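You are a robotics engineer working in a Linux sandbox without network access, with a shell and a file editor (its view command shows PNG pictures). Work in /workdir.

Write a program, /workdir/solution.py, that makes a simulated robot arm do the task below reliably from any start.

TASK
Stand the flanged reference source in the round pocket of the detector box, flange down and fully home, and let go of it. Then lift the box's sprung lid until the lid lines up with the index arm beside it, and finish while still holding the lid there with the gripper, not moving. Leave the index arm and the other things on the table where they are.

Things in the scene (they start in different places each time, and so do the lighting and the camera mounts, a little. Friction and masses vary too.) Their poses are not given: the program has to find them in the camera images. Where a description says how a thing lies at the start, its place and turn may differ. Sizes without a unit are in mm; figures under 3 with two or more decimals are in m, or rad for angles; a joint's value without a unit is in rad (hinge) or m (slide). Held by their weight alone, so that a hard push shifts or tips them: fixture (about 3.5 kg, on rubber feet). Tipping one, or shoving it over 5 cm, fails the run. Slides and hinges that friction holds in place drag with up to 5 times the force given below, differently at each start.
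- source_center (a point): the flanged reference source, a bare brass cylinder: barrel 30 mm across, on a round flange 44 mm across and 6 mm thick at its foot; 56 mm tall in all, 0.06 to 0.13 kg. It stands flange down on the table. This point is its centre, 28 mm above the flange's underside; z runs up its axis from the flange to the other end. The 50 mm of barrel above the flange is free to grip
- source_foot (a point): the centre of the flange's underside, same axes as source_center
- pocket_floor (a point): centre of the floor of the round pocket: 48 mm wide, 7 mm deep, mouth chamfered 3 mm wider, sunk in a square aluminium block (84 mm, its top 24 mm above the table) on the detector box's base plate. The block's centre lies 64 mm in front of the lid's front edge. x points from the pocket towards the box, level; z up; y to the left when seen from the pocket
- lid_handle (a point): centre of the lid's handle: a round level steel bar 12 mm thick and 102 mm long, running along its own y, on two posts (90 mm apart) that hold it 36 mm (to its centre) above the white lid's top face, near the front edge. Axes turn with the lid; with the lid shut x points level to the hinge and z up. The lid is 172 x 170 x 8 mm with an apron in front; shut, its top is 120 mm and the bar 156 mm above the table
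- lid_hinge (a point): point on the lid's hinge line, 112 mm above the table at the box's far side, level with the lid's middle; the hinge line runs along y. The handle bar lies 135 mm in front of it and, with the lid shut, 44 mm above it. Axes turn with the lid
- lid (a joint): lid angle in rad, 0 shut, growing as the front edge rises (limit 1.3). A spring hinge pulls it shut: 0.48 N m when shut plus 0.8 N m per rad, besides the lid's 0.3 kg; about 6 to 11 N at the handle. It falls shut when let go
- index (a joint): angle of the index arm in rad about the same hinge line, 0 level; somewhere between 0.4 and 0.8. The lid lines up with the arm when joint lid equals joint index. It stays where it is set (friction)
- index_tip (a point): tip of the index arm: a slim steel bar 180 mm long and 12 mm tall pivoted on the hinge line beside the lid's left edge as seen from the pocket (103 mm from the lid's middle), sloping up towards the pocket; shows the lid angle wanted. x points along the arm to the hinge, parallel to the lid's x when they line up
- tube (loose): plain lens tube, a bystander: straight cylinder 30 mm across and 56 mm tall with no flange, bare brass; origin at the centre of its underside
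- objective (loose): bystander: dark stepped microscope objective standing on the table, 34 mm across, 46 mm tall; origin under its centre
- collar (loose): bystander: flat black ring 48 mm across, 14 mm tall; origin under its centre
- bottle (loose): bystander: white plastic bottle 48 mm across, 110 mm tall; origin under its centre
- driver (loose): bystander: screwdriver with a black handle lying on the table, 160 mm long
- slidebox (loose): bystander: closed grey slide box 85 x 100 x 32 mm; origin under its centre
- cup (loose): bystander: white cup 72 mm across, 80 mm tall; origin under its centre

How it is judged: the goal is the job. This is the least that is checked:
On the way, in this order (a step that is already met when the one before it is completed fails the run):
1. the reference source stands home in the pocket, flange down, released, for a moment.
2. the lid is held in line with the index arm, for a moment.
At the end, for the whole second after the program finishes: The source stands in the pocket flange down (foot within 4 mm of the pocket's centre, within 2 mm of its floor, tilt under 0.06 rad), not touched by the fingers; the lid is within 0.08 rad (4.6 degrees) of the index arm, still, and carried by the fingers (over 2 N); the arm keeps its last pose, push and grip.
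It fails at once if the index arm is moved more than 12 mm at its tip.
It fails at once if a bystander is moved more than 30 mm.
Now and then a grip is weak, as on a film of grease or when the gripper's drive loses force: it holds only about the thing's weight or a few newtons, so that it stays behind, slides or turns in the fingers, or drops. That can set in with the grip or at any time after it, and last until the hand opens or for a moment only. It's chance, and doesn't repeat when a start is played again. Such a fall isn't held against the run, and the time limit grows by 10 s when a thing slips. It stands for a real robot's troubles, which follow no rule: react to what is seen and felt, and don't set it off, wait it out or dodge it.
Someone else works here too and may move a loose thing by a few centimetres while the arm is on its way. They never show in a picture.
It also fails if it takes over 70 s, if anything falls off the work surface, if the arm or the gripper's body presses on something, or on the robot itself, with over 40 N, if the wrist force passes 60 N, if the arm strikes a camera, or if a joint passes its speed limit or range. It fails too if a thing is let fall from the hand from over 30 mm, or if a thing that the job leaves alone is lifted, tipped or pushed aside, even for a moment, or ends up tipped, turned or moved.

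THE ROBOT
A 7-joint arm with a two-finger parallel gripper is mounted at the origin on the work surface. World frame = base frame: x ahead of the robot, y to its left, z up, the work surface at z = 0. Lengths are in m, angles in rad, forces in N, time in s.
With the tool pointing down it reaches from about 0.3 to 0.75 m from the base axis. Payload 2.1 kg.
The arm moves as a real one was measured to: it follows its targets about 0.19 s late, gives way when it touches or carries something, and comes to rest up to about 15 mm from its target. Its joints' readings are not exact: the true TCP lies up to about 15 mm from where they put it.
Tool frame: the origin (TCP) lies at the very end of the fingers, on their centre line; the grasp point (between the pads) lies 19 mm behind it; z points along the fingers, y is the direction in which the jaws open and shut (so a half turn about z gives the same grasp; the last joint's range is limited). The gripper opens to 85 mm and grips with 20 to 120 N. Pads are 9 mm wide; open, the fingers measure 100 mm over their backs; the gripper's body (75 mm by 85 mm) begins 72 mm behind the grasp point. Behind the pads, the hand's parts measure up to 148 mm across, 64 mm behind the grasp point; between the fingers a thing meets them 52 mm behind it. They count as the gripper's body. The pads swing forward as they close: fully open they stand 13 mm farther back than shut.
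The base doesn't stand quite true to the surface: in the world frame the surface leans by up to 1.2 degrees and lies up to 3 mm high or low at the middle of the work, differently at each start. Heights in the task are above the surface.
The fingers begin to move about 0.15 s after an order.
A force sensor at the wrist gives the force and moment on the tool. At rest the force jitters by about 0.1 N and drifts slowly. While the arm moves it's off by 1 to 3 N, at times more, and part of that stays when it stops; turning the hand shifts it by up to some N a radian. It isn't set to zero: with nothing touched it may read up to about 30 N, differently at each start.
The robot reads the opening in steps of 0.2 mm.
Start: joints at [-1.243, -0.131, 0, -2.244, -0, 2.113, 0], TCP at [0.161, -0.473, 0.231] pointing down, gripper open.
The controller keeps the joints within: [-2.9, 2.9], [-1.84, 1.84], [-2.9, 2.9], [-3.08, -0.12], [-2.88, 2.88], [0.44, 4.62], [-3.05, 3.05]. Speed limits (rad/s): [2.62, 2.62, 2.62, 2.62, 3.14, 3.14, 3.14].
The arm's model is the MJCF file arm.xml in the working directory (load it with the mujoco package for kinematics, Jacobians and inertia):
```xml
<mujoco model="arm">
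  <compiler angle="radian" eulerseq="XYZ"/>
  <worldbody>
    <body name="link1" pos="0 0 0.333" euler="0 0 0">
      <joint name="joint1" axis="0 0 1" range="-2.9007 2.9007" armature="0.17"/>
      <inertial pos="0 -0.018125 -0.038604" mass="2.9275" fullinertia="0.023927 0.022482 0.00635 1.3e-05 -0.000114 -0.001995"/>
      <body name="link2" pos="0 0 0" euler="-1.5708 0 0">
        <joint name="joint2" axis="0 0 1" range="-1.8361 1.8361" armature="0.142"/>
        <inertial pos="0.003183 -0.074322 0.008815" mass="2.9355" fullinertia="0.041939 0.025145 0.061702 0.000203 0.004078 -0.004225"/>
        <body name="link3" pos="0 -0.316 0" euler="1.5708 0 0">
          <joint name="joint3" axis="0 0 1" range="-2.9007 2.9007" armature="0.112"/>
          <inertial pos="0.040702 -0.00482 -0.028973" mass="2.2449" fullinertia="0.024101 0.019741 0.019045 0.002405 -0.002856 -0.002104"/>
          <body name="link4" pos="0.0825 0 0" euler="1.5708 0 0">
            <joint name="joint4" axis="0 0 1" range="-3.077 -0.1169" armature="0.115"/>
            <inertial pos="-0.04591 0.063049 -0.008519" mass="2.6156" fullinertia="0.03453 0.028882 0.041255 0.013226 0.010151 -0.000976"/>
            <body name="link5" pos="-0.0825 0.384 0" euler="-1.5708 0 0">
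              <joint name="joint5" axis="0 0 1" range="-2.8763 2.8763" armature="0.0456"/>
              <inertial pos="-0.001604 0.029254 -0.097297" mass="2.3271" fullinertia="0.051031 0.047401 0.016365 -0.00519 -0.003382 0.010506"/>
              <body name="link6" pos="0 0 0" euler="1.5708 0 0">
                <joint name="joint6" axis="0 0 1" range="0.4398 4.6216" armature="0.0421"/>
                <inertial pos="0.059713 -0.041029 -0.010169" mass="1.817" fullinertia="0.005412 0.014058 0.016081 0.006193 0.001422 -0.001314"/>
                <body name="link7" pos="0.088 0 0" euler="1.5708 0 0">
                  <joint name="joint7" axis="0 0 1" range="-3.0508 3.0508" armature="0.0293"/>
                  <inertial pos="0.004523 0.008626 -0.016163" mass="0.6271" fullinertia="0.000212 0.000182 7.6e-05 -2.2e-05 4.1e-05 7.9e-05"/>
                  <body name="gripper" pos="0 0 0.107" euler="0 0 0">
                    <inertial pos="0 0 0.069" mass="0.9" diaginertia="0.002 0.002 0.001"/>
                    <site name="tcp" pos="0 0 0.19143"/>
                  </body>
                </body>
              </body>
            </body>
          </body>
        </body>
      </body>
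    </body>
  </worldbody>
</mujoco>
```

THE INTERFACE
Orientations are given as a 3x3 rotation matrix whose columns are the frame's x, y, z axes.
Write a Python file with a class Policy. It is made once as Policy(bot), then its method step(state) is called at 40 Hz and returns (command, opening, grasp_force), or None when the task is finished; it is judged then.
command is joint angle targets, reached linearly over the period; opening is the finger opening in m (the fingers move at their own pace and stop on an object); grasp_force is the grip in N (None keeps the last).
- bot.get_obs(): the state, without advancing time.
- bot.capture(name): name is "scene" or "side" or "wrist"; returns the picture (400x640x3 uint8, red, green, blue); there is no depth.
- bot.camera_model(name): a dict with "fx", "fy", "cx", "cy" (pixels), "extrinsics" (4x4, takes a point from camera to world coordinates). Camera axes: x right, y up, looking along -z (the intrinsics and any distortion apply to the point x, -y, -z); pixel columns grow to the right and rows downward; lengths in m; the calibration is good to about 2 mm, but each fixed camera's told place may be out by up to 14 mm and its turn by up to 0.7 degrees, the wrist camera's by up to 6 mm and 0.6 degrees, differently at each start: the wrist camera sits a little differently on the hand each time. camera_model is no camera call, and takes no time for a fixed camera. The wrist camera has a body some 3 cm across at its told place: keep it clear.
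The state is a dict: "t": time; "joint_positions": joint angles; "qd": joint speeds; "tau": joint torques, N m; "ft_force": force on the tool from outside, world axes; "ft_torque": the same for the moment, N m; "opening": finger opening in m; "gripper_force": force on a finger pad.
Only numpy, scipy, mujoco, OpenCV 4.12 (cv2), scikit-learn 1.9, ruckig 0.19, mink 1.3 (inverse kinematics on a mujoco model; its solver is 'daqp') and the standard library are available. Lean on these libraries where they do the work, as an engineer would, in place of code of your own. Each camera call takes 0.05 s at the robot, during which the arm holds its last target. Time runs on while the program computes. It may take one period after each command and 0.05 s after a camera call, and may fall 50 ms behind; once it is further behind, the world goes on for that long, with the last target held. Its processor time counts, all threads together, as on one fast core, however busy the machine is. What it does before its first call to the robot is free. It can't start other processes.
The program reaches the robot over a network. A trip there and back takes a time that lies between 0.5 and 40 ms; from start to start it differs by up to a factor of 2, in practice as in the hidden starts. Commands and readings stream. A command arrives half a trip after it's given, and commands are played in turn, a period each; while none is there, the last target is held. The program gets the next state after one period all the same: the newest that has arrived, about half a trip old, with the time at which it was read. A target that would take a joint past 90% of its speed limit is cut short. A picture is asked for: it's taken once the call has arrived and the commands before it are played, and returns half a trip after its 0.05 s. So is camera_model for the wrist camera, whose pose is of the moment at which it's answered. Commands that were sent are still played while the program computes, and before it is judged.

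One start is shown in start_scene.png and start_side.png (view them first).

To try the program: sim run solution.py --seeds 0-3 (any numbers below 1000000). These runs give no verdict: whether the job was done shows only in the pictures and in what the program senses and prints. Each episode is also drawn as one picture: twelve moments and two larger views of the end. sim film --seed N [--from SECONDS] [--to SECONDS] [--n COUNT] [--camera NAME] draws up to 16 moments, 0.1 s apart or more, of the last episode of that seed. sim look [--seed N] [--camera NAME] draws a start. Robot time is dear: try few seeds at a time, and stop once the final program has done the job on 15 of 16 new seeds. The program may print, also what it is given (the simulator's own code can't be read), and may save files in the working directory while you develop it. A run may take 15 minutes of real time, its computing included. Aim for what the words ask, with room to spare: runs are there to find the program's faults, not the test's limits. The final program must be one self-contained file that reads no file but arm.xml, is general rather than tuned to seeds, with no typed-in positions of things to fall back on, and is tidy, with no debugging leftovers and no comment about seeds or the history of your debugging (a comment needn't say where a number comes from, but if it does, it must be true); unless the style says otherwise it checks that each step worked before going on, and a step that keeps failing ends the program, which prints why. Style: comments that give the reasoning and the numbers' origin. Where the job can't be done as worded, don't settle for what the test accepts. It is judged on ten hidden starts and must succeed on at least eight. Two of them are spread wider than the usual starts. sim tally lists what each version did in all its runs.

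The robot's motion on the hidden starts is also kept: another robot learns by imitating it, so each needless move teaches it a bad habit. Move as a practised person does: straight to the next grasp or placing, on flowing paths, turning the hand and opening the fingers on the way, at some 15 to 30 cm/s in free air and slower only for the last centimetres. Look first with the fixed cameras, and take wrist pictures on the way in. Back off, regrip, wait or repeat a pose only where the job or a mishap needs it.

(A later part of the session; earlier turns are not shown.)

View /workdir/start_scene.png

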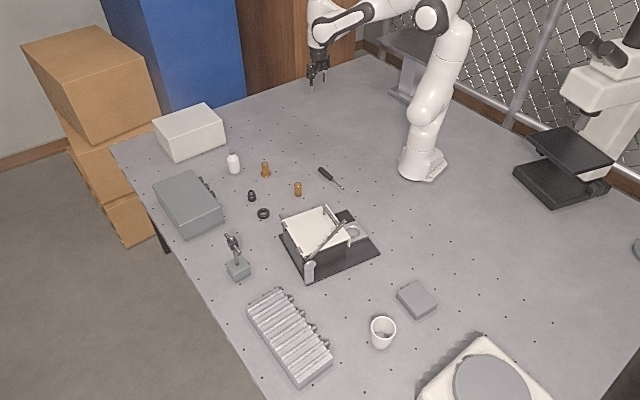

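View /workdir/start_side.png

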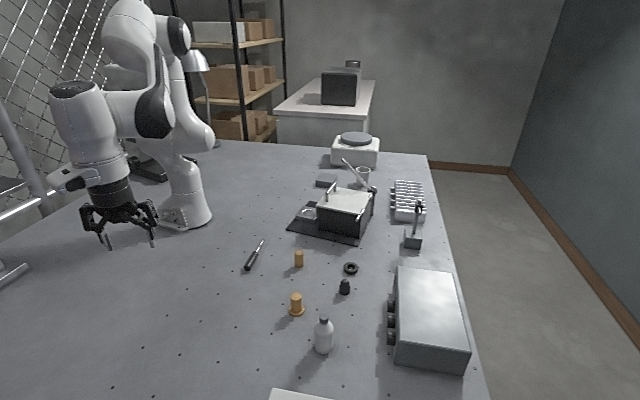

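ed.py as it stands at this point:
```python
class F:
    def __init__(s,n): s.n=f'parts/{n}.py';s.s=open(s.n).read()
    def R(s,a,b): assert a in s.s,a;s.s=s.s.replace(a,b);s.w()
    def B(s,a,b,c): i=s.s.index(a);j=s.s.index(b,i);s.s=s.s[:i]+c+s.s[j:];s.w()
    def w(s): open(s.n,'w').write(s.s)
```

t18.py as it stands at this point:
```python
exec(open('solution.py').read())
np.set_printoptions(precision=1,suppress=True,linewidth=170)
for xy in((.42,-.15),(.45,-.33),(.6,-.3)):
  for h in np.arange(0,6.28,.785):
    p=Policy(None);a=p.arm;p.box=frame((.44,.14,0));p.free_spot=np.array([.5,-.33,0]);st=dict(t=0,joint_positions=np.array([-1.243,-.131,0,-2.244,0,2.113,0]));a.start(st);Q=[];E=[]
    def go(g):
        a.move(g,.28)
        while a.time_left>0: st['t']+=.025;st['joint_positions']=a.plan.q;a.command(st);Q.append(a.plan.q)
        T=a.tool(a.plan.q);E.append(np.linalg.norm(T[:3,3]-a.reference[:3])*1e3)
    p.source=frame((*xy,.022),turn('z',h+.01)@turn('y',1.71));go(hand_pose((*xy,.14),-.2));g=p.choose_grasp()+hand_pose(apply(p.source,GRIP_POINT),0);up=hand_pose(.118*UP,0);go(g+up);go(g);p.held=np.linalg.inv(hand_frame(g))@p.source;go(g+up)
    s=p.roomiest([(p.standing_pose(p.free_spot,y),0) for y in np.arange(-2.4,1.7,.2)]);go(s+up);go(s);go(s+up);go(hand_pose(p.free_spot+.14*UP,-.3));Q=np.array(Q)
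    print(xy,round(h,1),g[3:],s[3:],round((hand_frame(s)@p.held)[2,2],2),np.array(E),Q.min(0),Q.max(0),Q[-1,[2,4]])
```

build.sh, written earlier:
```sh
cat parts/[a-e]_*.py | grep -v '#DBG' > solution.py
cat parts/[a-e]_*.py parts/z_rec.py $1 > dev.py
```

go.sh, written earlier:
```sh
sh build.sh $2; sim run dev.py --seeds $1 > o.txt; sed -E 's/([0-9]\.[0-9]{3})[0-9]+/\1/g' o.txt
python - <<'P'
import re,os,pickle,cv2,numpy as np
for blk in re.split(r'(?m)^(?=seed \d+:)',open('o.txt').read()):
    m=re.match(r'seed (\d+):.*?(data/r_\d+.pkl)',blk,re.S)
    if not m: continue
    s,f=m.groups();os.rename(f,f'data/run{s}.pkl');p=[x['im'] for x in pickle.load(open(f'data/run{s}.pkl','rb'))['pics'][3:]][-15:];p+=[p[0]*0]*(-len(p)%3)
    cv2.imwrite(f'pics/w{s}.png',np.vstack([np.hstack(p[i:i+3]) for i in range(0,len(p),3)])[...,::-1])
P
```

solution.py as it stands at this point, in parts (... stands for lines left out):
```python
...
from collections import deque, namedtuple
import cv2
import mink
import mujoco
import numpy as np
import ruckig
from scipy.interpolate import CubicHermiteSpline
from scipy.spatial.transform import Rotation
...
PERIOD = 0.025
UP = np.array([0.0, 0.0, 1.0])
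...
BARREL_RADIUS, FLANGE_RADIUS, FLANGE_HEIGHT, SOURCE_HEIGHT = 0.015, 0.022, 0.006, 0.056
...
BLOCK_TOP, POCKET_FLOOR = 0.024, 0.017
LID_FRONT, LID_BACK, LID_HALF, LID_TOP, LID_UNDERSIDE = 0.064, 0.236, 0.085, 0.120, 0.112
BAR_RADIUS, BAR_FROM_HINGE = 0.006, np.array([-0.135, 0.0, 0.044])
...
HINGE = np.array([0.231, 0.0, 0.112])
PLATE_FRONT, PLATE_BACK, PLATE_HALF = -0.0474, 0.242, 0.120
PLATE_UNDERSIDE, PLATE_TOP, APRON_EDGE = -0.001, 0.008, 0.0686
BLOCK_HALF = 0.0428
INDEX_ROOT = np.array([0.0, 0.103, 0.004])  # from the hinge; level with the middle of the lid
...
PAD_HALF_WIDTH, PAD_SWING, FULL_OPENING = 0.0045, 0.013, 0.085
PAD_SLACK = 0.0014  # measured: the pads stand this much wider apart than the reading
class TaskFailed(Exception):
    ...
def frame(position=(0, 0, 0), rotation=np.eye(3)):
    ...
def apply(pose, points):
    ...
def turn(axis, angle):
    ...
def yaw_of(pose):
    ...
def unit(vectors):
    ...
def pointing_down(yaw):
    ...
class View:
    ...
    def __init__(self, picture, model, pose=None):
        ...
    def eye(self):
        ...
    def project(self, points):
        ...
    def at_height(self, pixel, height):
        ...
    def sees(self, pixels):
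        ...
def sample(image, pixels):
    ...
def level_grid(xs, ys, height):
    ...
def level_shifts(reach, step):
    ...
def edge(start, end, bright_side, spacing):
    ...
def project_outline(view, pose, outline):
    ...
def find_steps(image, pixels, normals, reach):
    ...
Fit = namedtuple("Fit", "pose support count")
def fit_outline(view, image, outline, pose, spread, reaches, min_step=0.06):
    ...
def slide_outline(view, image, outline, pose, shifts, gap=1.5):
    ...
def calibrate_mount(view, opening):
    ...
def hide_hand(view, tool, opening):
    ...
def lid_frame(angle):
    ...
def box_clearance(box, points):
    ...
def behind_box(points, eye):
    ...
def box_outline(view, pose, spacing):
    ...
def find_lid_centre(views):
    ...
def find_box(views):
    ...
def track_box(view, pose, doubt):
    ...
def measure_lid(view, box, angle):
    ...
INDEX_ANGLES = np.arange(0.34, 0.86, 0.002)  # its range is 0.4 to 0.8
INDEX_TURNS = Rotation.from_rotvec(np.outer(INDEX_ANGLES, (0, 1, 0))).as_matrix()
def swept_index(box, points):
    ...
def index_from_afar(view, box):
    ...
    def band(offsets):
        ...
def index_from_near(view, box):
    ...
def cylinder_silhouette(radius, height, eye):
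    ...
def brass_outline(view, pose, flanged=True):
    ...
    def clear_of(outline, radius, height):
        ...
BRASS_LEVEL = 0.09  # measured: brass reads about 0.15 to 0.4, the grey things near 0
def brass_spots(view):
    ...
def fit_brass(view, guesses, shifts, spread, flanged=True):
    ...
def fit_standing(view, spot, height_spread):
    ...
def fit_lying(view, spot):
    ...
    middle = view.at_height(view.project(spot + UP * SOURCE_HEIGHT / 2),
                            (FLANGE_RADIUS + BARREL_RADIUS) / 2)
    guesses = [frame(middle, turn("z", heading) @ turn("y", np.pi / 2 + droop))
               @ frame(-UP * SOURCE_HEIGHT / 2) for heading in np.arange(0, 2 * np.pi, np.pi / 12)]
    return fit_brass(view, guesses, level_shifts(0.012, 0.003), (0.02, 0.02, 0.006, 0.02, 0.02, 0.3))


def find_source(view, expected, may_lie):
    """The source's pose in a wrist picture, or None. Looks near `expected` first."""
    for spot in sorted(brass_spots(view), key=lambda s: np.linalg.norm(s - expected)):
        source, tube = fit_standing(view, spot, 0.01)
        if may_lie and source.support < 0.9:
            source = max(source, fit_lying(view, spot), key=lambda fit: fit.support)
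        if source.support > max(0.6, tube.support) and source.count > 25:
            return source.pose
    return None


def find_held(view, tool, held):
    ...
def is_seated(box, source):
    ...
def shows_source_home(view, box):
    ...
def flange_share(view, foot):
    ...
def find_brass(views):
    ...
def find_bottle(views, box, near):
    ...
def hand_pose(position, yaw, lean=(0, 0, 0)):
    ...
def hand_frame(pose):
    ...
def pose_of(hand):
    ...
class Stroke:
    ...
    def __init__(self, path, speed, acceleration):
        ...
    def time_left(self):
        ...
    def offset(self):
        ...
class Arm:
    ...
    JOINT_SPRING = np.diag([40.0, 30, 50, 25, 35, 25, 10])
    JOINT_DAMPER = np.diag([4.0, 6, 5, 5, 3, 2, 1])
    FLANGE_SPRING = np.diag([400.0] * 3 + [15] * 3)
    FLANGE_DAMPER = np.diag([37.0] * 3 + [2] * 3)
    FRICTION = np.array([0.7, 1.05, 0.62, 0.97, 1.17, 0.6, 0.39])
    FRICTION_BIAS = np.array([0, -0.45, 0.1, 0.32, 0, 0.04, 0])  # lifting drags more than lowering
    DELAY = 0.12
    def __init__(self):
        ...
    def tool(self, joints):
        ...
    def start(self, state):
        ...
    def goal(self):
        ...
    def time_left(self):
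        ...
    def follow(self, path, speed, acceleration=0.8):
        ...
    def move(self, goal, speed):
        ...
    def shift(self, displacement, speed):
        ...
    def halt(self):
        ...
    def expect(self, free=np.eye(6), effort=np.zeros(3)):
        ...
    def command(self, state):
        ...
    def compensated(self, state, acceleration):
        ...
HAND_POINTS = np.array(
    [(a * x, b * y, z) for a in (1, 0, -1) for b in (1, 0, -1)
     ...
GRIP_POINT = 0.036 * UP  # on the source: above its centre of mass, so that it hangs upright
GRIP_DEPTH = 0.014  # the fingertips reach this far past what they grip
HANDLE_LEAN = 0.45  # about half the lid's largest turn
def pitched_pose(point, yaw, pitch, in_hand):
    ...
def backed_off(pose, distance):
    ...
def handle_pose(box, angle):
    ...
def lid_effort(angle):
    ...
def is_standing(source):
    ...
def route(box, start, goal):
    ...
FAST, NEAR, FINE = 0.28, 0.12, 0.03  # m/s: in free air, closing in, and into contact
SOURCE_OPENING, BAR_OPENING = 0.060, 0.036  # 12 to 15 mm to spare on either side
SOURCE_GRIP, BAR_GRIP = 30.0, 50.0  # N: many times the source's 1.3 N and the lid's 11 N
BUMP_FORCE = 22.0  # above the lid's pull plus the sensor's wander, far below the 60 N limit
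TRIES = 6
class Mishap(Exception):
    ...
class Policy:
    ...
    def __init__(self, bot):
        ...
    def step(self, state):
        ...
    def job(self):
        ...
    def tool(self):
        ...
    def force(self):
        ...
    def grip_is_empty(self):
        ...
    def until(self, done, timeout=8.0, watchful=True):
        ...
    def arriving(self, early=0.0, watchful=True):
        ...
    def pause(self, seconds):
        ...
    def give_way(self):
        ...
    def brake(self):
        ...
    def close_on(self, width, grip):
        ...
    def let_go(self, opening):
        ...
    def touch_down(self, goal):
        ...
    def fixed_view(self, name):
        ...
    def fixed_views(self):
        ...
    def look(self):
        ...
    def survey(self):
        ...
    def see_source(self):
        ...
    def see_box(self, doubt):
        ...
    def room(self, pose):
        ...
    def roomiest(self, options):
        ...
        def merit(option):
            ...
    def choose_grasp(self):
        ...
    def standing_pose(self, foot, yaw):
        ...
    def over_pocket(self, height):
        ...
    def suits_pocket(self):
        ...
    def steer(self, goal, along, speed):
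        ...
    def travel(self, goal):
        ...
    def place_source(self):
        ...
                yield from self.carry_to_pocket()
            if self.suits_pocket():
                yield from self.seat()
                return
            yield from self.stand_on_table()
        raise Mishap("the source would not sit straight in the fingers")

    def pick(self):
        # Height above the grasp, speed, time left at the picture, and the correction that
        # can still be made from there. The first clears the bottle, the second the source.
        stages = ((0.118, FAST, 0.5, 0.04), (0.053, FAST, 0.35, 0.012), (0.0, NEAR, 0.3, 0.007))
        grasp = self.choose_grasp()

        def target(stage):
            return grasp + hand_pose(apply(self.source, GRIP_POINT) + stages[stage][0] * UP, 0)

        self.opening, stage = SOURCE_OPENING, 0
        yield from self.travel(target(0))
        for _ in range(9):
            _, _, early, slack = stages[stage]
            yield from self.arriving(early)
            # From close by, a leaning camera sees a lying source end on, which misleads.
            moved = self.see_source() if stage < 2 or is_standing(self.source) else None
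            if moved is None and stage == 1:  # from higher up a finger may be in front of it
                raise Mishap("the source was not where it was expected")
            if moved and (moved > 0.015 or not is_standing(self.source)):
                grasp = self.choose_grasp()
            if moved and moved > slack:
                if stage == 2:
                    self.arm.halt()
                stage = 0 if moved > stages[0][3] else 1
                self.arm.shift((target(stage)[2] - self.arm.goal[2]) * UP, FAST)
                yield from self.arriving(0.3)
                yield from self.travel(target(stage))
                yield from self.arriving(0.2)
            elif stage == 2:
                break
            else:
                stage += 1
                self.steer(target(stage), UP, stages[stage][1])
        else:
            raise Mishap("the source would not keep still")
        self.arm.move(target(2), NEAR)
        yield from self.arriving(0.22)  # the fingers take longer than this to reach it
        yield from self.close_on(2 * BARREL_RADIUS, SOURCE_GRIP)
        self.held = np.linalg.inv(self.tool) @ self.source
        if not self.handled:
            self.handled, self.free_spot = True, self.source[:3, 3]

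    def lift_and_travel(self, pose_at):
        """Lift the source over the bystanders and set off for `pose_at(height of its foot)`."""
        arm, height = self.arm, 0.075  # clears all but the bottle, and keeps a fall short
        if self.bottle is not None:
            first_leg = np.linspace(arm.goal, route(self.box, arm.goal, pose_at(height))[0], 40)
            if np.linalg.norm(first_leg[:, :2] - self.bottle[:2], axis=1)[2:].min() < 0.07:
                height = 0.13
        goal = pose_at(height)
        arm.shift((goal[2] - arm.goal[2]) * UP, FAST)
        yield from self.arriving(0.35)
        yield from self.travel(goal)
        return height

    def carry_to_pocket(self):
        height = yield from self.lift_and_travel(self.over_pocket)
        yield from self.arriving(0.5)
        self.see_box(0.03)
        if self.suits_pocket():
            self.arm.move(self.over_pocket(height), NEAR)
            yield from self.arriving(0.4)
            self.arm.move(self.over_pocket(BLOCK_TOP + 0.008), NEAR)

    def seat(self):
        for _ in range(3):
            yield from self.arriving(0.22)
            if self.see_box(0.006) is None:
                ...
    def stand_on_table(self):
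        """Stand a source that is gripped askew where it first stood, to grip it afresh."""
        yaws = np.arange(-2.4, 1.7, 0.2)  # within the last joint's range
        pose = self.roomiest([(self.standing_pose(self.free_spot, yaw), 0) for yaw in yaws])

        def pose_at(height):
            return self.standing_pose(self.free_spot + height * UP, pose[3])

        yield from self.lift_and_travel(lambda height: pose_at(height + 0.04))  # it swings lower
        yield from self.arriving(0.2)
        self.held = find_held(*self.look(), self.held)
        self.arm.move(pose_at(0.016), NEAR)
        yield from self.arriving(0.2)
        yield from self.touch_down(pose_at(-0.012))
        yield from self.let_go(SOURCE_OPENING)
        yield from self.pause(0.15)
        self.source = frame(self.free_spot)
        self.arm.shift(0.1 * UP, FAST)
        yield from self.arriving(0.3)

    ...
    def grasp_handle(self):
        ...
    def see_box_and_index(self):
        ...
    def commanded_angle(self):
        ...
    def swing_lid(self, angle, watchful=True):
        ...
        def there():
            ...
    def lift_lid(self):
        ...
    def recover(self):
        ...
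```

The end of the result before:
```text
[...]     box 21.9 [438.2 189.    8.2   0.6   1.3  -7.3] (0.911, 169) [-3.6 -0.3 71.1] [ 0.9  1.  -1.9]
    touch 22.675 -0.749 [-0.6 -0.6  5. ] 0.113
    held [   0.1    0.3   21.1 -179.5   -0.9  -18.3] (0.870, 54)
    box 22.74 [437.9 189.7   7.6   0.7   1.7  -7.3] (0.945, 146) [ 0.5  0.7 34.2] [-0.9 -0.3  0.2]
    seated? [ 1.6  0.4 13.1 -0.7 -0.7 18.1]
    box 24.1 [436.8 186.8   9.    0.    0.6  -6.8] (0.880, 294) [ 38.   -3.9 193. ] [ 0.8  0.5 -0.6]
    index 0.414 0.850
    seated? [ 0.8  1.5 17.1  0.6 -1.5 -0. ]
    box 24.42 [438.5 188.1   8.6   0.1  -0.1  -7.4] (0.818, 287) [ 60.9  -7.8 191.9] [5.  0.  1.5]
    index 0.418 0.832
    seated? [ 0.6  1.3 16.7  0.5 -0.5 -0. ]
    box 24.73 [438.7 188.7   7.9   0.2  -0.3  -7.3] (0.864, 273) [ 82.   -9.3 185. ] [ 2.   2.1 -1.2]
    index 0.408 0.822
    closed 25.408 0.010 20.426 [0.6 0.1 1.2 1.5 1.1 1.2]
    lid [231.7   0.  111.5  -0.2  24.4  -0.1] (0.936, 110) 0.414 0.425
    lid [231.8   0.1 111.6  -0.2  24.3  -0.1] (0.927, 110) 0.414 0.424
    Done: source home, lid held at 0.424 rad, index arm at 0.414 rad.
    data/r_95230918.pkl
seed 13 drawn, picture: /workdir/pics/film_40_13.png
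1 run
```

```bash
cd /workdir; python -c "
import pickle,numpy as np
np.set_printoptions(precision=2,suppress=True,linewidth=190)
L=pickle.load(open('data/run13.pkl','rb'))['log']
for l in L[280:680:12]:print(round(l[0]['t'],1),l[0]['joint_positions'],l[2],(l[3][:3]*1e3).round(),(l[0]['ft_force']-L[0][0]['ft_force']).round())"; sim film --seed 13 --from 9 --to 17 --n 16 --camera side
```

```text
7.5 [-0.67  0.06  0.2  -2.39 -0.01  2.44 -0.16] [ 0.44 -0.23  0.1  -0.32 -0.   -0.  ] [ 3. -2.  1.] [ 0. -0.  1.]
7.8 [-0.63  0.02  0.15 -2.38 -0.01  2.41 -0.16] [ 0.44 -0.23  0.13 -0.32  0.    0.  ] [-2.  1. -0.] [1. 1. 0.]
8.2 [-0.58 -0.02  0.11 -2.37  0.    2.36 -0.15] [ 0.45 -0.23  0.14 -0.32  0.01  0.02] [-1.  1. -1.] [0. 0. 1.]
8.6 [-0.53  0.22  0.08 -2.08 -0.06  2.03 -0.1 ] [ 0.49 -0.25  0.13 -0.28  0.09  0.34] [ 25. -14.  13.] [-1.  3. -2.]
8.9 [-0.49  0.47  0.05 -1.75 -0.08  1.93 -0.13] [ 0.5  -0.26  0.07 -0.27  0.07  0.25] [ -6.   7. -15.] [-0. -0.  2.]
9.2 [-0.49  0.49  0.04 -1.86 -0.08  2.11 -0.14] [ 0.5  -0.26  0.03 -0.27  0.07  0.24] [-9.  7. -9.] [1. 0. 0.]
9.5 [-0.48  0.57  0.02 -1.86 -0.07  2.18 -0.14] [ 0.5  -0.26  0.01 -0.27  0.07  0.24] [-5.  2.  4.] [ 1. -1. -1.]
9.8 [-0.47  0.57  0.   -1.86 -0.06  2.19 -0.15] [ 0.5  -0.26  0.01 -0.27  0.07  0.24] [-4.  8. -0.] [ 0. -0.  1.]
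10.1 [-0.46  0.54  0.   -1.88 -0.05  2.17 -0.15] [ 0.5  -0.26  0.04 -0.27  0.07  0.24] [-2. -1.  3.] [ 0.  0. -2.]
10.4 [-0.45  0.41  0.   -1.87 -0.05  2.04 -0.15] [ 0.5  -0.26  0.12 -0.27  0.07  0.24] [-1. -4.  2.] [ 0. -1. -1.]
10.7 [-0.46  0.32 -0.   -1.85 -0.03  1.93 -0.19] [ 0.5  -0.25  0.15 -0.2   0.12  0.17] [ 2. -2. -2.] [1. 1. 1.]
11.0 [-0.7   0.22  0.16 -2.02  0.16  2.08 -0.58] [ 0.49 -0.24  0.15  0.08  0.3  -0.09] [ 2. -1.  2.] [ 0.  2. -1.]
11.3 [-1.28  0.18  0.63 -2.17  0.46  2.19 -1.19] [ 0.48 -0.23  0.15  0.38  0.51 -0.38] [-2.  1.  2.] [ 1. -0.  1.]
11.6 [-1.88  0.37  1.12 -2.3   0.66  2.24 -1.8 ] [ 0.47 -0.22  0.15  0.68  0.71 -0.65] [-2. -9.  8.] [ 1. -2. -2.]
12.0 [-2.22  0.67  1.31 -2.42  0.63  2.33 -2.24] [ 0.46 -0.21  0.15  0.8   0.79 -0.77] [13.  2. -2.] [ 0. -2. -2.]
12.3 [-2.14  0.73  1.24 -2.4   0.59  2.38 -2.25] [ 0.46 -0.21  0.11  0.8   0.79 -0.77] [ 3.  1. -4.] [-0.  0. -0.]
12.6 [-2.05  0.83  1.14 -2.37  0.53  2.44 -2.25] [ 0.46 -0.21  0.08  0.8   0.79 -0.77] [-2.  4. -3.] [ 0. -0. -1.]
12.9 [-2.01  0.92  1.07 -2.35  0.47  2.49 -2.25] [ 0.46 -0.21  0.05  0.8   0.79 -0.77] [-1.  2. -0.] [ 1. -0. -2.]
13.2 [-2.    0.96  1.06 -2.35  0.42  2.51 -2.21] [ 0.46 -0.21  0.04  0.8   0.79 -0.77] [-2.  0. -1.] [ 0. -1. -0.]
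13.5 [-2.    0.99  1.06 -2.34  0.39  2.52 -2.2 ] [ 0.46 -0.21  0.04  0.8   0.79 -0.77] [-4. -1. -5.] [ 1.  0. -1.]
13.8 [-2.02  1.01  1.06 -2.35  0.35  2.54 -2.18] [ 0.46 -0.21  0.04  0.8   0.79 -0.77] [-1.  0. -1.] [ 0. -0.  0.]
14.1 [-2.05  1.01  1.09 -2.36  0.32  2.54 -2.15] [ 0.46 -0.21  0.07  0.8   0.79 -0.77] [ 0. -1.  2.] [-0.  0. -1.]
14.4 [-2.17  0.94  1.25 -2.41  0.32  2.49 -2.05] [ 0.46 -0.21  0.13  0.8   0.79 -0.77] [-2.  1. -1.] [ 2. -0.  1.]
14.7 [-2.23  0.88  1.34 -2.44  0.3   2.47 -1.92] [ 0.46 -0.21  0.14  0.66  0.69 -0.67] [ 0. -0.  1.] [-0. -0. -1.]
15.0 [-2.21  0.61  1.44 -2.45  0.4   2.47 -1.58] [ 0.45 -0.22  0.14  0.33  0.46 -0.45] [-7. -7. -6.] [ 1. -1.  0.]
15.3 [-2.06  0.26  1.42 -2.42  0.74  2.3  -1.31] [ 0.45 -0.22  0.14  0.    0.23 -0.22] [-24. -58. -13.] [3. 1. 3.]
15.7 [-1.99 -0.16  1.44 -2.38  0.47  2.33 -0.67] [ 0.45 -0.23  0.12 -0.3   0.01 -0.01] [ 6.  2. -4.] [-0. -3.  1.]
16.0 [-1.91  0.03  1.41 -2.47 -0.16  2.5  -0.  ] [ 0.45 -0.23  0.06 -0.32 -0.    0.  ] [ 29.  13. -25.] [-1.  2.  0.]
16.4 [-1.27  0.31  0.75 -2.37 -0.42  2.55  0.15] [ 0.45 -0.23  0.02 -0.32 -0.    0.  ] [ 6.  8. -4.] [-0. -1. -0.]
16.7 [-1.03  0.37  0.54 -2.33 -0.4   2.58  0.14] [ 0.45 -0.23  0.02 -0.32  0.   -0.  ] [-0. -2. 14.] [1. 1. 1.]
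17.0 [-0.93  0.33  0.43 -2.34 -0.3   2.61  0.06] [ 0.45 -0.23  0.02 -0.32  0.   -0.  ] [-6.  2.  7.] [ 1. -0.  0.]
17.3 [-0.86  0.23  0.37 -2.37 -0.16  2.58 -0.05] [ 0.45 -0.23  0.07 -0.32  0.   -0.  ] [-4.  4.  3.] [-0.  0. -0.]
17.6 [-0.79  0.05  0.31 -2.36 -0.02  2.41 -0.14] [ 0.45 -0.23  0.13 -0.32  0.    0.  ] [-2.  2. -1.] [1. 0. 1.]
18.0 [-0.69 -0.    0.22 -2.35 -0.    2.34 -0.16] [ 0.45 -0.23  0.14 -0.32  0.    0.  ] [ 2. -1. -2.] [0. 0. 0.]
picture: /workdir/pics/part_0_13.png
```

```bash
cd /workdir; python - <<'E'
from ed import F
d=F('d_motion')
d.R("[0, 0, 0.04, 0, 0.04, 0, 0], gain=0.015","[0, 0, 0.065, 0, 0.02, 0, 0], gain=0.008")
d.R("        self.length = max(np.linalg.norm(whole[:3]), 0.18 * np.linalg.norm(whole[3:]), 1e-5)","""        # Turns count as lengths too; a lean swings the whole wrist, so it counts for more.
        turning = np.linalg.norm(whole[3:] * (0.17, 0.36, 0.36))
        self.length = max(np.linalg.norm(whole[:3]), turning, 1e-5)""")
c=F('c_percept')
c.R('''def fit_lying(view, spot):
    """Fit the source on its side, where it rests on the rims of its flange and its barrel."""''','''def fit_lying(view, spot, ground):
    """Fit the source on its side, where it rests on the rims of its flange and its barrel.

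    Its sides then mirror the grey table and it looks too small, so its height is not fitted.
    """''')
c.R("      (FLANGE_RADIUS + BARREL_RADIUS) / 2)","      ground + (FLANGE_RADIUS + BARREL_RADIUS) / 2)")
c.R("(0.02, 0.02, 0.006, 0.02, 0.02, 0.3)","(0.02, 0.02, 2e-4, 0.01, 0.01, 0.3)")
c.R('''expected, may_lie):
    """The source's pose in a wrist picture, or None. Looks near `expected` first."""''','''expected, ground=None):
    """The source's pose in a wrist picture, or None. Looks near `expected` first.

    Given the height of the `ground`, it also looks for the source lying there.
    """''')
c.R("if may_lie and","if ground is not None and");c.R("fit_lying(view, spot),","fit_lying(view, spot, ground),")
e=F('e_policy')
e.R("        seen = find_source(view, expected, may_lie=self.handled)\n","""        ground = None
        if self.handled:  # it may have fallen over, on the table or on the base plate
            ground = (self.free_spot[2] + self.box[2, 3] + PLATE_TOP) / 2
        seen = find_source(view, expected, ground)
""")
e.R("-0.008 * UP), -0.03 * lean","-0.007 * UP), -0.03 * lean")
e.R("""        self.opening, self.grip = 0.0, grip
""","""        # The pads are only 9 mm wide: normally the hand is well within that already.
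        yield from self.until(lambda: np.linalg.norm(self.arm.error[:3]) < 0.004, 1.0)
        self.opening, self.grip = 0.0, grip
""")
e.R("            yield from self.arriving(early)\n            # From","            yield from self.arriving(early / 2 if self.handled else early)  # warier after a mishap\n            # From")
E
sh build.sh; python t14.py | tail -12; python t18.py | awk -F'[][]' '{print $6}' | tr '\n' '|';  sh go.sh 15 inj_lie.py | grep -v '^box\|index \|in pocket'
```

```text
0.38 -0.15 -0.38 [0.5 0.6 0.3 0.7 0.3 0.7 1.2] [-1.2 -0.5  0.  -2.9 -0.   1.6 -0.2] [-0.2  0.3  0.2 -1.7  0.2  3.1  1.7] 0.0
0.38 -0.15 0.38 [0.5 0.6 0.1 0.7 0.8 0.5 1.1] [-1.2 -0.5 -0.  -2.8 -0.1  1.7 -0.5] [ 0.1  0.2  0.  -1.7  0.7  2.9  1.3] 0.0
0.38 0.62 -0.38 [0.9 1.1 1.3 0.6 2.  1.  1.3] [-1.2 -0.8  0.  -3.  -0.   2.  -0.2] [ 0.6  0.2  0.8 -2.2  1.1  3.2  2.1] 0.0126
0.38 0.62 0.38 [0.7 0.5 0.3 0.6 0.3 0.7 1.2] [-1.2 -0.5  0.  -2.9 -0.   1.6 -0.2] [ 0.6  0.3  0.2 -1.7  0.2  3.1  1.7] 0.0
0.45 -0.15 -0.38 [0.5 0.4 0.2 0.7 0.2 0.7 1.3] [-1.2 -0.3  0.  -2.7 -0.   1.5 -0.2] [-0.2  0.5  0.2 -1.3  0.1  3.   1.7] 0.0
0.45 -0.15 0.38 [0.5 0.4 0.1 0.7 0.8 0.6 1.1] [-1.2 -0.3 -0.  -2.6 -0.1  1.6 -0.5] [ 0.   0.5  0.  -1.4  0.7  2.9  1.3] 0.0
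0.45 0.62 -0.38 [1.4 0.5 1.  0.5 2.  0.6 1.7] [-1.2 -0.4 -0.  -2.9 -0.7  2.  -0.2] [ 0.6  0.2  0.4 -2.   0.5  3.2  3. ] 0.001
0.45 0.62 0.38 [0.7 0.4 0.2 0.7 0.2 0.7 1.3] [-1.2 -0.3  0.  -2.7 -0.   1.5 -0.2] [ 0.6  0.5  0.2 -1.3  0.1  3.   1.7] 0.0
0.53 -0.15 -0.38 [0.5 0.4 0.1 0.8 0.1 0.7 1.4] [-1.2 -0.1 -0.  -2.4 -0.   1.8 -0.2] [-0.2  0.6  0.  -1.3  0.1  3.   1.7] 0.0
0.53 -0.15 0.38 [0.5 0.4 0.1 0.8 0.7 0.7 1.1] [-1.2 -0.1 -0.  -2.4 -0.1  1.7 -0.5] [ 0.   0.6  0.  -1.2  0.6  2.8  1.2] 0.0
0.53 0.62 -0.38 [0.7 0.4 0.7 0.5 2.  0.6 1.7] [-1.2 -0.2 -0.2 -2.6 -0.7  1.9 -0.2] [ 0.6  0.3  0.1 -1.7  0.5  3.1  3. ] 0.0023
0.53 0.62 0.38 [0.6 0.4 0.1 0.8 0.1 0.7 1.4] [-1.2 -0.1 -0.  -2.5 -0.   1.8 -0.2] [ 0.6  0.6  0.  -1.3  0.1  3.   1.7] 0.0
0. 0. 0. 0. 0. 0. 0. 0.|0. 0. 0. 0. 0. 0. 0. 0.|0. 0. 0. 0. 0. 0. 0. 0.|0. 0. 0. 0. 0. 0. 0. 0.|0.  0.  0.1 0.  0.  0.  0.  0. |0. 0. 0. 0. 0. 0. 0. 0.|0. 0. 0. 0. 0. 0. 0. 0.|0. 0. 0. 0. 0. 0. 0. 0.|0. 0. 0. 0. 0. 0. 0. 0.|0. 0. 0. 0. 0. 0. 0. 0.|0. 0. 0. 0. 0. 0. 0. 0.|0. 0. 0. 0. 0. 0. 0. 0.|0. 0. 0. 0. 0. 0. 0. 0.|0. 0. 0. 0. 0. 0. 0. 0.|0. 0. 0. 0. 0. 0. 0. 0.|0. 0. 0. 0. 0. 0. 0. 0.|0. 0. 0. 0. 0. 0. 0. 0.|0. 0. 0. 0. 0. 0. 0. 0.|0. 0. 0. 0. 0. 0. 0. 0.|0. 0. 0. 0. 0. 0. 0. 0.|0. 0. 0. 0. 0. 0. 0. 0.|0. 0. 0. 0. 0. 0. 0. 0.|0. 0. 0. 0. 0. 0. 0. 0.|0. 0. 0. 0. 0. 0. 0. 0.|seed 15: ran (23.51 s, 1.02 s of it while the program computed)
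  peaks (forces smoothed over 0.04 s; joint_speed as a share of its limit): {'wrist_N': 5.93, 'joint_speed': 0.79}
  printed:
    bottle 0.281
    src [ 433.2 -333.4    1.2   -1.7   -0.7    0. ] (0.898, 59) (0.619, 63)
      stage 0 0.014 1.533
    src [ 431.9 -335.     0.5   -1.1   -1.5    0. ] (1.0, 62) (0.557, 70)
      stage 1 0.002 1.95
    src [ 432.5 -334.3   -2.5   -1.1   -1.4    0. ] (1.0, 67) (0.514, 70)
      stage 2 0.000 2.416
    closed 2.816 0.029 17.392 [-0.2 -0.8  0.  -2.9  2.3  3.3]
    At 8.0 s the grip slipped.
    src [ 435.5 -337.7   23.3 -179.6   81.6  -25.1] (0.562, 80) (0.414, 70)
    src [ 580.9 -348.8   23.4 -180.    82.1   56.4] (0.377, 53) (0.7, 70)
    src [ 436.5 -334.5   23.3 -179.7   81.4  -23.9] (0.743, 82) (0.4, 70)
      stage 0 0.041 9.666
    src [ 439.8 -338.2   23.3 -179.7   81.9  -26.7] (0.379, 79) (0.528, 70)
    src [ 576.2 -390.   -22.9    0.4   -0.7   -0. ] (0.539, 76) (0.914, 70)
      stage 0 None 10.45
    src [ 437.6 -333.7   23.3 -179.5   81.9  -25.7] (0.362, 80) (0.571, 70)
    src [ 549.8 -404.9   23.4 -180.    82.   -56.2] (0.230, 52) (0.272, 33)
      stage 1 None 11.05
    At 11.1 s the source was not where it was expected.
    src [ 436.9 -337.2   23.3 -179.7   81.5  -25.7] (0.617, 81) (0.528, 70)
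    seated? [ 160.5 -448.8   26.8 -179.7   81.5   -9.6]
    src [ 439.9 -337.2   23.3 -179.6   81.9  -26. ] (0.475, 82) (0.642, 70)
    src [ 588.8 -389.3   23.3 -180.    82.1  -19.7] (0.424, 73) (0.7, 70)
      stage 0 None 13.241
    src [ 389.2 -317.3   23.3 -180.    82.   168.4] (0.333, 78) (0.557, 70)
    src [ 504.5 -342.1   23.4 -180.    82.1  147.4] (0.218, 55) (0.146, 41)
      stage 1 None 13.825
    At 13.8 s the source was not where it was expected.
    src [ 436.7 -337.3   23.3  179.3   81.5  -27.1] (0.634, 82) (0.528, 70)
    seated? [ 160.3 -449.    26.8  179.3   81.5  -11. ]
    src [ 439.9 -337.    23.3 -179.6   81.9  -25.9] (0.426, 82) (0.442, 70)
    src [ 588.3 -389.    23.3  180.    82.1  -20.3] (0.436, 71) (0.671, 70)
      stage 0 None 16.0
    src [ 390.  -317.5   23.4  180.    82.1  168.2] (0.346, 78) (0.5, 70)
    src [ 545.  -406.1   23.4 -180.    82.   -57.4] (0.214, 56) (0.142, 42)
      stage 1 None 16.591
    At 16.6 s the source was not where it was expected.
    src [ 436.7 -337.2   23.3  179.2   81.4  -27.1] (0.658, 82) (0.5, 70)
    seated? [ 160.3 -448.8   26.8  179.2   81.4  -10.9]
    src [ 439.7 -337.1   23.3 -179.6   81.9  -26. ] (0.439, 82) (0.485, 70)
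    src [ 588.8 -389.1   23.3  180.    82.1  -20.4] (0.416, 72) (0.671, 70)
      stage 0 None 18.783
    src [ 388.8 -316.8   23.4  180.    82.2  168.3] (0.397, 78) (0.528, 70)
    src [ 542.7 -405.1   23.4  180.    82.   -56.9] (0.2, 55) (0.153, 39)
      stage 1 None 19.375
    At 19.4 s the source was not where it was expected.
    src [ 436.6 -337.3   23.3  179.2   81.3  -27.3] (0.658, 82) (0.471, 70)
    seated? [ 160.3 -448.9   26.8  179.2   81.3  -11.2]
    src [ 440.1 -337.    23.3 -179.6   81.9  -26.3] (0.512, 82) (0.471, 70)
    src [ 588.8 -389.3   23.3 -179.9   82.1  -20.1] (0.407, 76) (0.671, 70)
      stage 0 None 21.55
    src [ 389.3 -317.    23.3 -180.    82.1  168.1] (0.371, 78) (0.5, 70)
      stage 1 None 22.15
    At 22.1 s the source was not where it was expected.
    Giving up: 6 tries went wrong, the last because the source was not where it was expected.
    data/r_101054208.pkl
seed 15 drawn, picture: /workdir/pics/film_41_15.png
1 run
```

```bash
cd /workdir; python - <<'E'
from ed import F
c=F('c_percept')
c.B("def fit_lying(","def find_source(",'''def fit_lying(view, spot, ground):
    """Fit the source on its side, where it rests on the rims of its flange and its barrel."""
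    droop = np.arctan2(FLANGE_RADIUS - BARREL_RADIUS, SOURCE_HEIGHT - FLANGE_HEIGHT)
    half = UP * SOURCE_HEIGHT / 2

    def grounded(middle, lower=0.0):
        height = ground + (FLANGE_RADIUS + BARREL_RADIUS) / 2 - lower
        return view.at_height(view.project(middle), height)

    # Its sides mirror the grey table, so it looks small, as if it lay lower than it does.
    guesses = [frame(grounded(spot + half, 0.007), turn("z", heading) @ turn("y", np.pi / 2 + droop))
               @ frame(-half) for heading in np.arange(0, 2 * np.pi, np.pi / 12)]
    fit = fit_brass(view, guesses, level_shifts(0.012, 0.003), (0.02, 0.02, 0.008, 0.01, 0.01, 0.3))
    middle = apply(fit.pose, half)
    return fit._replace(pose=frame(grounded(middle) - middle) @ fit.pose)


''')
c.R("source.support < 0.9:","max(source.support, tube.support) < 0.9:")
e=F('e_policy')
e.B("    def pick(self):","    def lift_and_travel",'''    def pick(self):
        self.opening = SOURCE_OPENING
        for _ in range(4):
            grasp = yield from self.hover()
            if not is_standing(self.source):
                yield from self.descend_leaning(grasp)
                break
            if (yield from self.descend(grasp)):
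                break
        else:
            raise Mishap("the source would not keep still")
        yield from self.arriving(0.22)  # the fingers take longer than this to reach it
        yield from self.close_on(2 * BARREL_RADIUS, SOURCE_GRIP)
        self.held = np.linalg.inv(self.tool) @ self.source
        if not self.handled:
            self.handled, self.free_spot = True, self.source[:3, 3]

    def over_source(self, grasp, height):
        return grasp + hand_pose(apply(self.source, GRIP_POINT) + height * UP, 0)

    def hover(self):
        """Come in over the source, above the bottle's height, and settle on a grasp."""
        grasp = self.choose_grasp()
        for _ in range(5):
            standing = is_standing(self.source)
            # A lying source only shows its pose well from straight above, and it may roll.
            approach = grasp if standing else hand_pose((0, 0, 0), grasp[3])
            yield from self.travel(self.over_source(approach, HOVER))
            yield from self.arriving(0.1 if self.handled else 0.5)
            if not standing:
                yield from self.pause(0.3)
            moved = self.see_source() or 0.0  # a finger may hide it, but the next picture won't
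            print('  hover',moved,self.state['t']) #DBG
            if moved > 0.012 or not is_standing(self.source):
                grasp = self.choose_grasp()
            if standing == is_standing(self.source) and moved < (0.05 if standing else 0.004):
                break
        return grasp

    def descend(self, grasp):
        """Come down on the standing source, steered by pictures. False if it has been moved."""
        arm = self.arm
        self.steer(self.over_source(grasp, 0.053), UP, FAST)  # the tips stay 19 mm above its top
        for early, slack in ((0.35, 0.012), (0.3, 0.007)):
            yield from self.arriving(early)
            moved = self.see_source()
            print('  descend',moved,self.state['t']) #DBG
            if moved is None:
                raise Mishap("the source was not where it was expected")
            if moved > slack:
                yield from self.brake()
                arm.shift((self.over_source(grasp, HOVER)[2] - arm.goal[2]) * UP, FAST)
                yield from self.arriving(0.3)
                return False
            self.steer(self.over_source(grasp, 0.0), UP, NEAR)
        return True

    def descend_leaning(self, grasp):
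        self.arm.move(self.over_source(grasp, 0.08), FAST)
        yield from self.arriving(0.2)
        self.arm.move(self.over_source(grasp, 0.0), NEAR)

''')
e.R("TRIES = 6","HOVER = 0.118  # above the grasp: puts the fingertips 30 mm over the bottle's top\nTRIES = 6")
e.R("""        self.source = frame(self.free_spot)
        self.arm.shift(0.1 * UP, FAST)
        yield from self.arriving(0.3)""","""        self.source = frame(self.free_spot)
        self.arm.shift(0.1 * UP, FAST)
        yield from self.arriving(0.2)""")
E
sh build.sh; cat > t19.py <<'E'
exec(open('dev.py').read())
for f in('lie15','run15','run13'):
  r=pickle.load(open(f'data/{f}.pkl','rb'))
  for p in [p for p in r['pics'] if 'pose' in p and p['tool'][2,2]<-.99 and 6<p['t']<20 and not p['w']]:
    v=View(p['im'],r['cm']['wrist'],p['pose']);hide_hand(v,p['tool'],p['opening']);find_source(v,p['tool'][:3,3],.005)
E
python t19.py && sh go.sh 15 inj_lie.py | grep -v '^box\|index \|in pocket'
```

```text
src [ 426.4 -336.8   27.5 -179.9   81.9  -27.6] (0.8309859154929577, 71) (0.5428571428571428, 70)
src [ 434.3 -337.4   27.4 -179.9   81.9  -26.6] (0.8, 80) (0.4142857142857143, 70)
src [ 435.5 -333.8   27.3  179.9   82.1  -25.3] (0.8048780487804879, 82) (0.4, 70)
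src [ 435.3 -336.5   27.4 -179.9   82.   -26.4] (0.8536585365853658, 82) (0.5285714285714286, 70)
src [ 435.2 -336.3   27.4  180.    82.1  -26.5] (0.875, 80) (0.5285714285714286, 70)
src [ 435.4 -336.2   27.4 -180.    82.   -26.4] (0.8375, 80) (0.5, 70)
src [ 465.7 -245.5   27.3 -180.    82.3  164.7] (1.0, 80) (0.6571428571428571, 70)
src [ 465.4 -246.    27.2 -180.    82.3  164.5] (1.0, 80) (0.6, 70)
src [ 443.9 -230.6   -4.3   -0.5    0.7   -0. ] (1.0, 66) (0.37142857142857144, 70)
src [ 446.7 -231.5   -2.4   -0.5    0.7   -0. ] (1.0, 68) (0.32857142857142857, 70)
src [ 457.1 -233.    -0.5   -0.3    0.3   -0. ] (1.0, 63) (0.42857142857142855, 70)
src [ 457.3 -233.1   -1.    -0.2    0.3   -0. ] (0.9682539682539683, 63) (0.38571428571428573, 70)
src [ 457.4 -232.5    1.8   -0.4    0.1   -0. ] (1.0, 62) (0.4, 70)
src [ 459.2 -231.8    0.5   -0.2    0.4   -0. ] (0.9552238805970149, 67) (0.35714285714285715, 70)
seed 15: ran (30.78 s, 0.13 s of it while the program computed)
  peaks (forces smoothed over 0.04 s; joint_speed as a share of its limit): {'wrist_N': 9.35, 'joint_speed': 0.79}
  printed:
    bottle 0.281
    src [ 434.2 -333.    -1.3   -1.4   -0.6    0. ] (0.85, 60) (0.625, 64)
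      hover 0.014 1.558
    src [ 432.  -335.     0.2   -1.2   -1.5    0. ] (1.0, 62) (0.614, 70)
      descend 0.003 1.975
    src [ 432.5 -334.3   -2.6   -1.1   -1.4    0. ] (1.0, 67) (0.514, 70)
      descend 0.000 2.416
    closed 2.816 0.029 17.425 [ 0.  -0.8  0.  -3.   2.4  3.7]
    At 8.0 s the grip slipped.
    src [ 434.9 -337.9   23.4 -179.9   82.   -26.9] (0.825, 80) (0.414, 70)
    seated? [ 158.8 -450.    26.9 -179.9   82.   -10.8]
    src [ 436.1 -337.1   23.3 -179.8   82.   -26.2] (0.878, 82) (0.557, 70)
      hover 0.001 9.791
    closed 11.566 0.027 31.538 [-0.1 -0.2 -0.7  0.2  0.5 -0.2]
    held [  38.8   -1.5    2.6  168.2  -86.1 -171. ] (0.896, 58)
    touch 15.825 0.317 [-0.6 -1.4  5.3] 0.438
    src [ 436.4 -335.9    5.    -1.3   -1.3    0. ] (1.0, 62) (0.542, 70)
      hover 0.003 18.933
    src [ 436.9 -335.1    1.6   -1.    -1.2    0. ] (1.0, 62) (0.528, 70)
      descend 0.000 19.316
    src [ 438.5 -334.1   -2.3   -1.1   -1.5    0. ] (1.0, 68) (0.628, 70)
      descend 0.001 19.808
    closed 20.208 0.029 16.426 [-0.5 -1.3 -1.3 -2.8  3.3  1.3]
    held [  1.7   0.6  23.2 178.8   1.3 -27.6] (0.923, 52)
    box 22.52 [415.4 131.7   3.7  -0.1   0.3 -14.9] (0.772, 185) [-14.3 -87.1  91.3] [ 0.5  4.4 -2.2]
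    held [  1.9   0.5  23.1 178.9   1.2 -27.6] (0.884, 52)
    box 23.09 [415.4 129.7   1.6   0.5  -0.  -15. ] (0.847, 157) [-3.9  1.2 74. ] [ 2.1  1.9 -0.5]
    touch 23.616 -1.359 [-0.3 -0.4  4.2] 0.363
    held [  2.    0.7  23.4 178.9   1.2 -27.6] (0.903, 52)
    box 23.68 [415.6 130.6   3.9   0.7  -0.5 -14.9] (0.902, 143) [-0.9  0.6 40.1] [ 0.4 -0.2  1.2]
    seated? [ 1.5 -0.  16.6 -1.4 -0.7 27.3]
    box 25.14 [415.7 127.5   5.9   0.2  -0.5 -16.2] (0.791, 293) [ 37.2  -4.4 191.9] [3.  1.3 2.6]
    seated? [ 2.8  0.7 16.9  0.4 -0.9 -0. ]
    box 25.45 [415.8 130.7   6.    0.6  -0.6 -16.8] (0.724, 283) [ 59.2  -7.4 193.2] [4.  0.3 1.5]
    seated? [ 2.5 -0.4 16.8  0.7 -1.3 -0. ]
    box 25.78 [413.6 129.4   3.6   0.4  -0.5 -15.5] (0.918, 270) [ 80.9  -8.3 186.4] [2.3 0.2 0.4]
    closed 26.508 0.009 39.574 [ 0.1  0.4  0.5  1.6 -0.4 -0.8]
    lid [231.4  -1.  110.5   0.4  35.4   0.2] (0.972, 110) 0.614 0.617
    lid [231.4  -1.1 110.4   0.4  35.5   0.2] (0.972, 110) 0.614 0.619
    data/r_101054208.pkl
seed 15 drawn, picture: /workdir/pics/film_42_15.png
1 run
```

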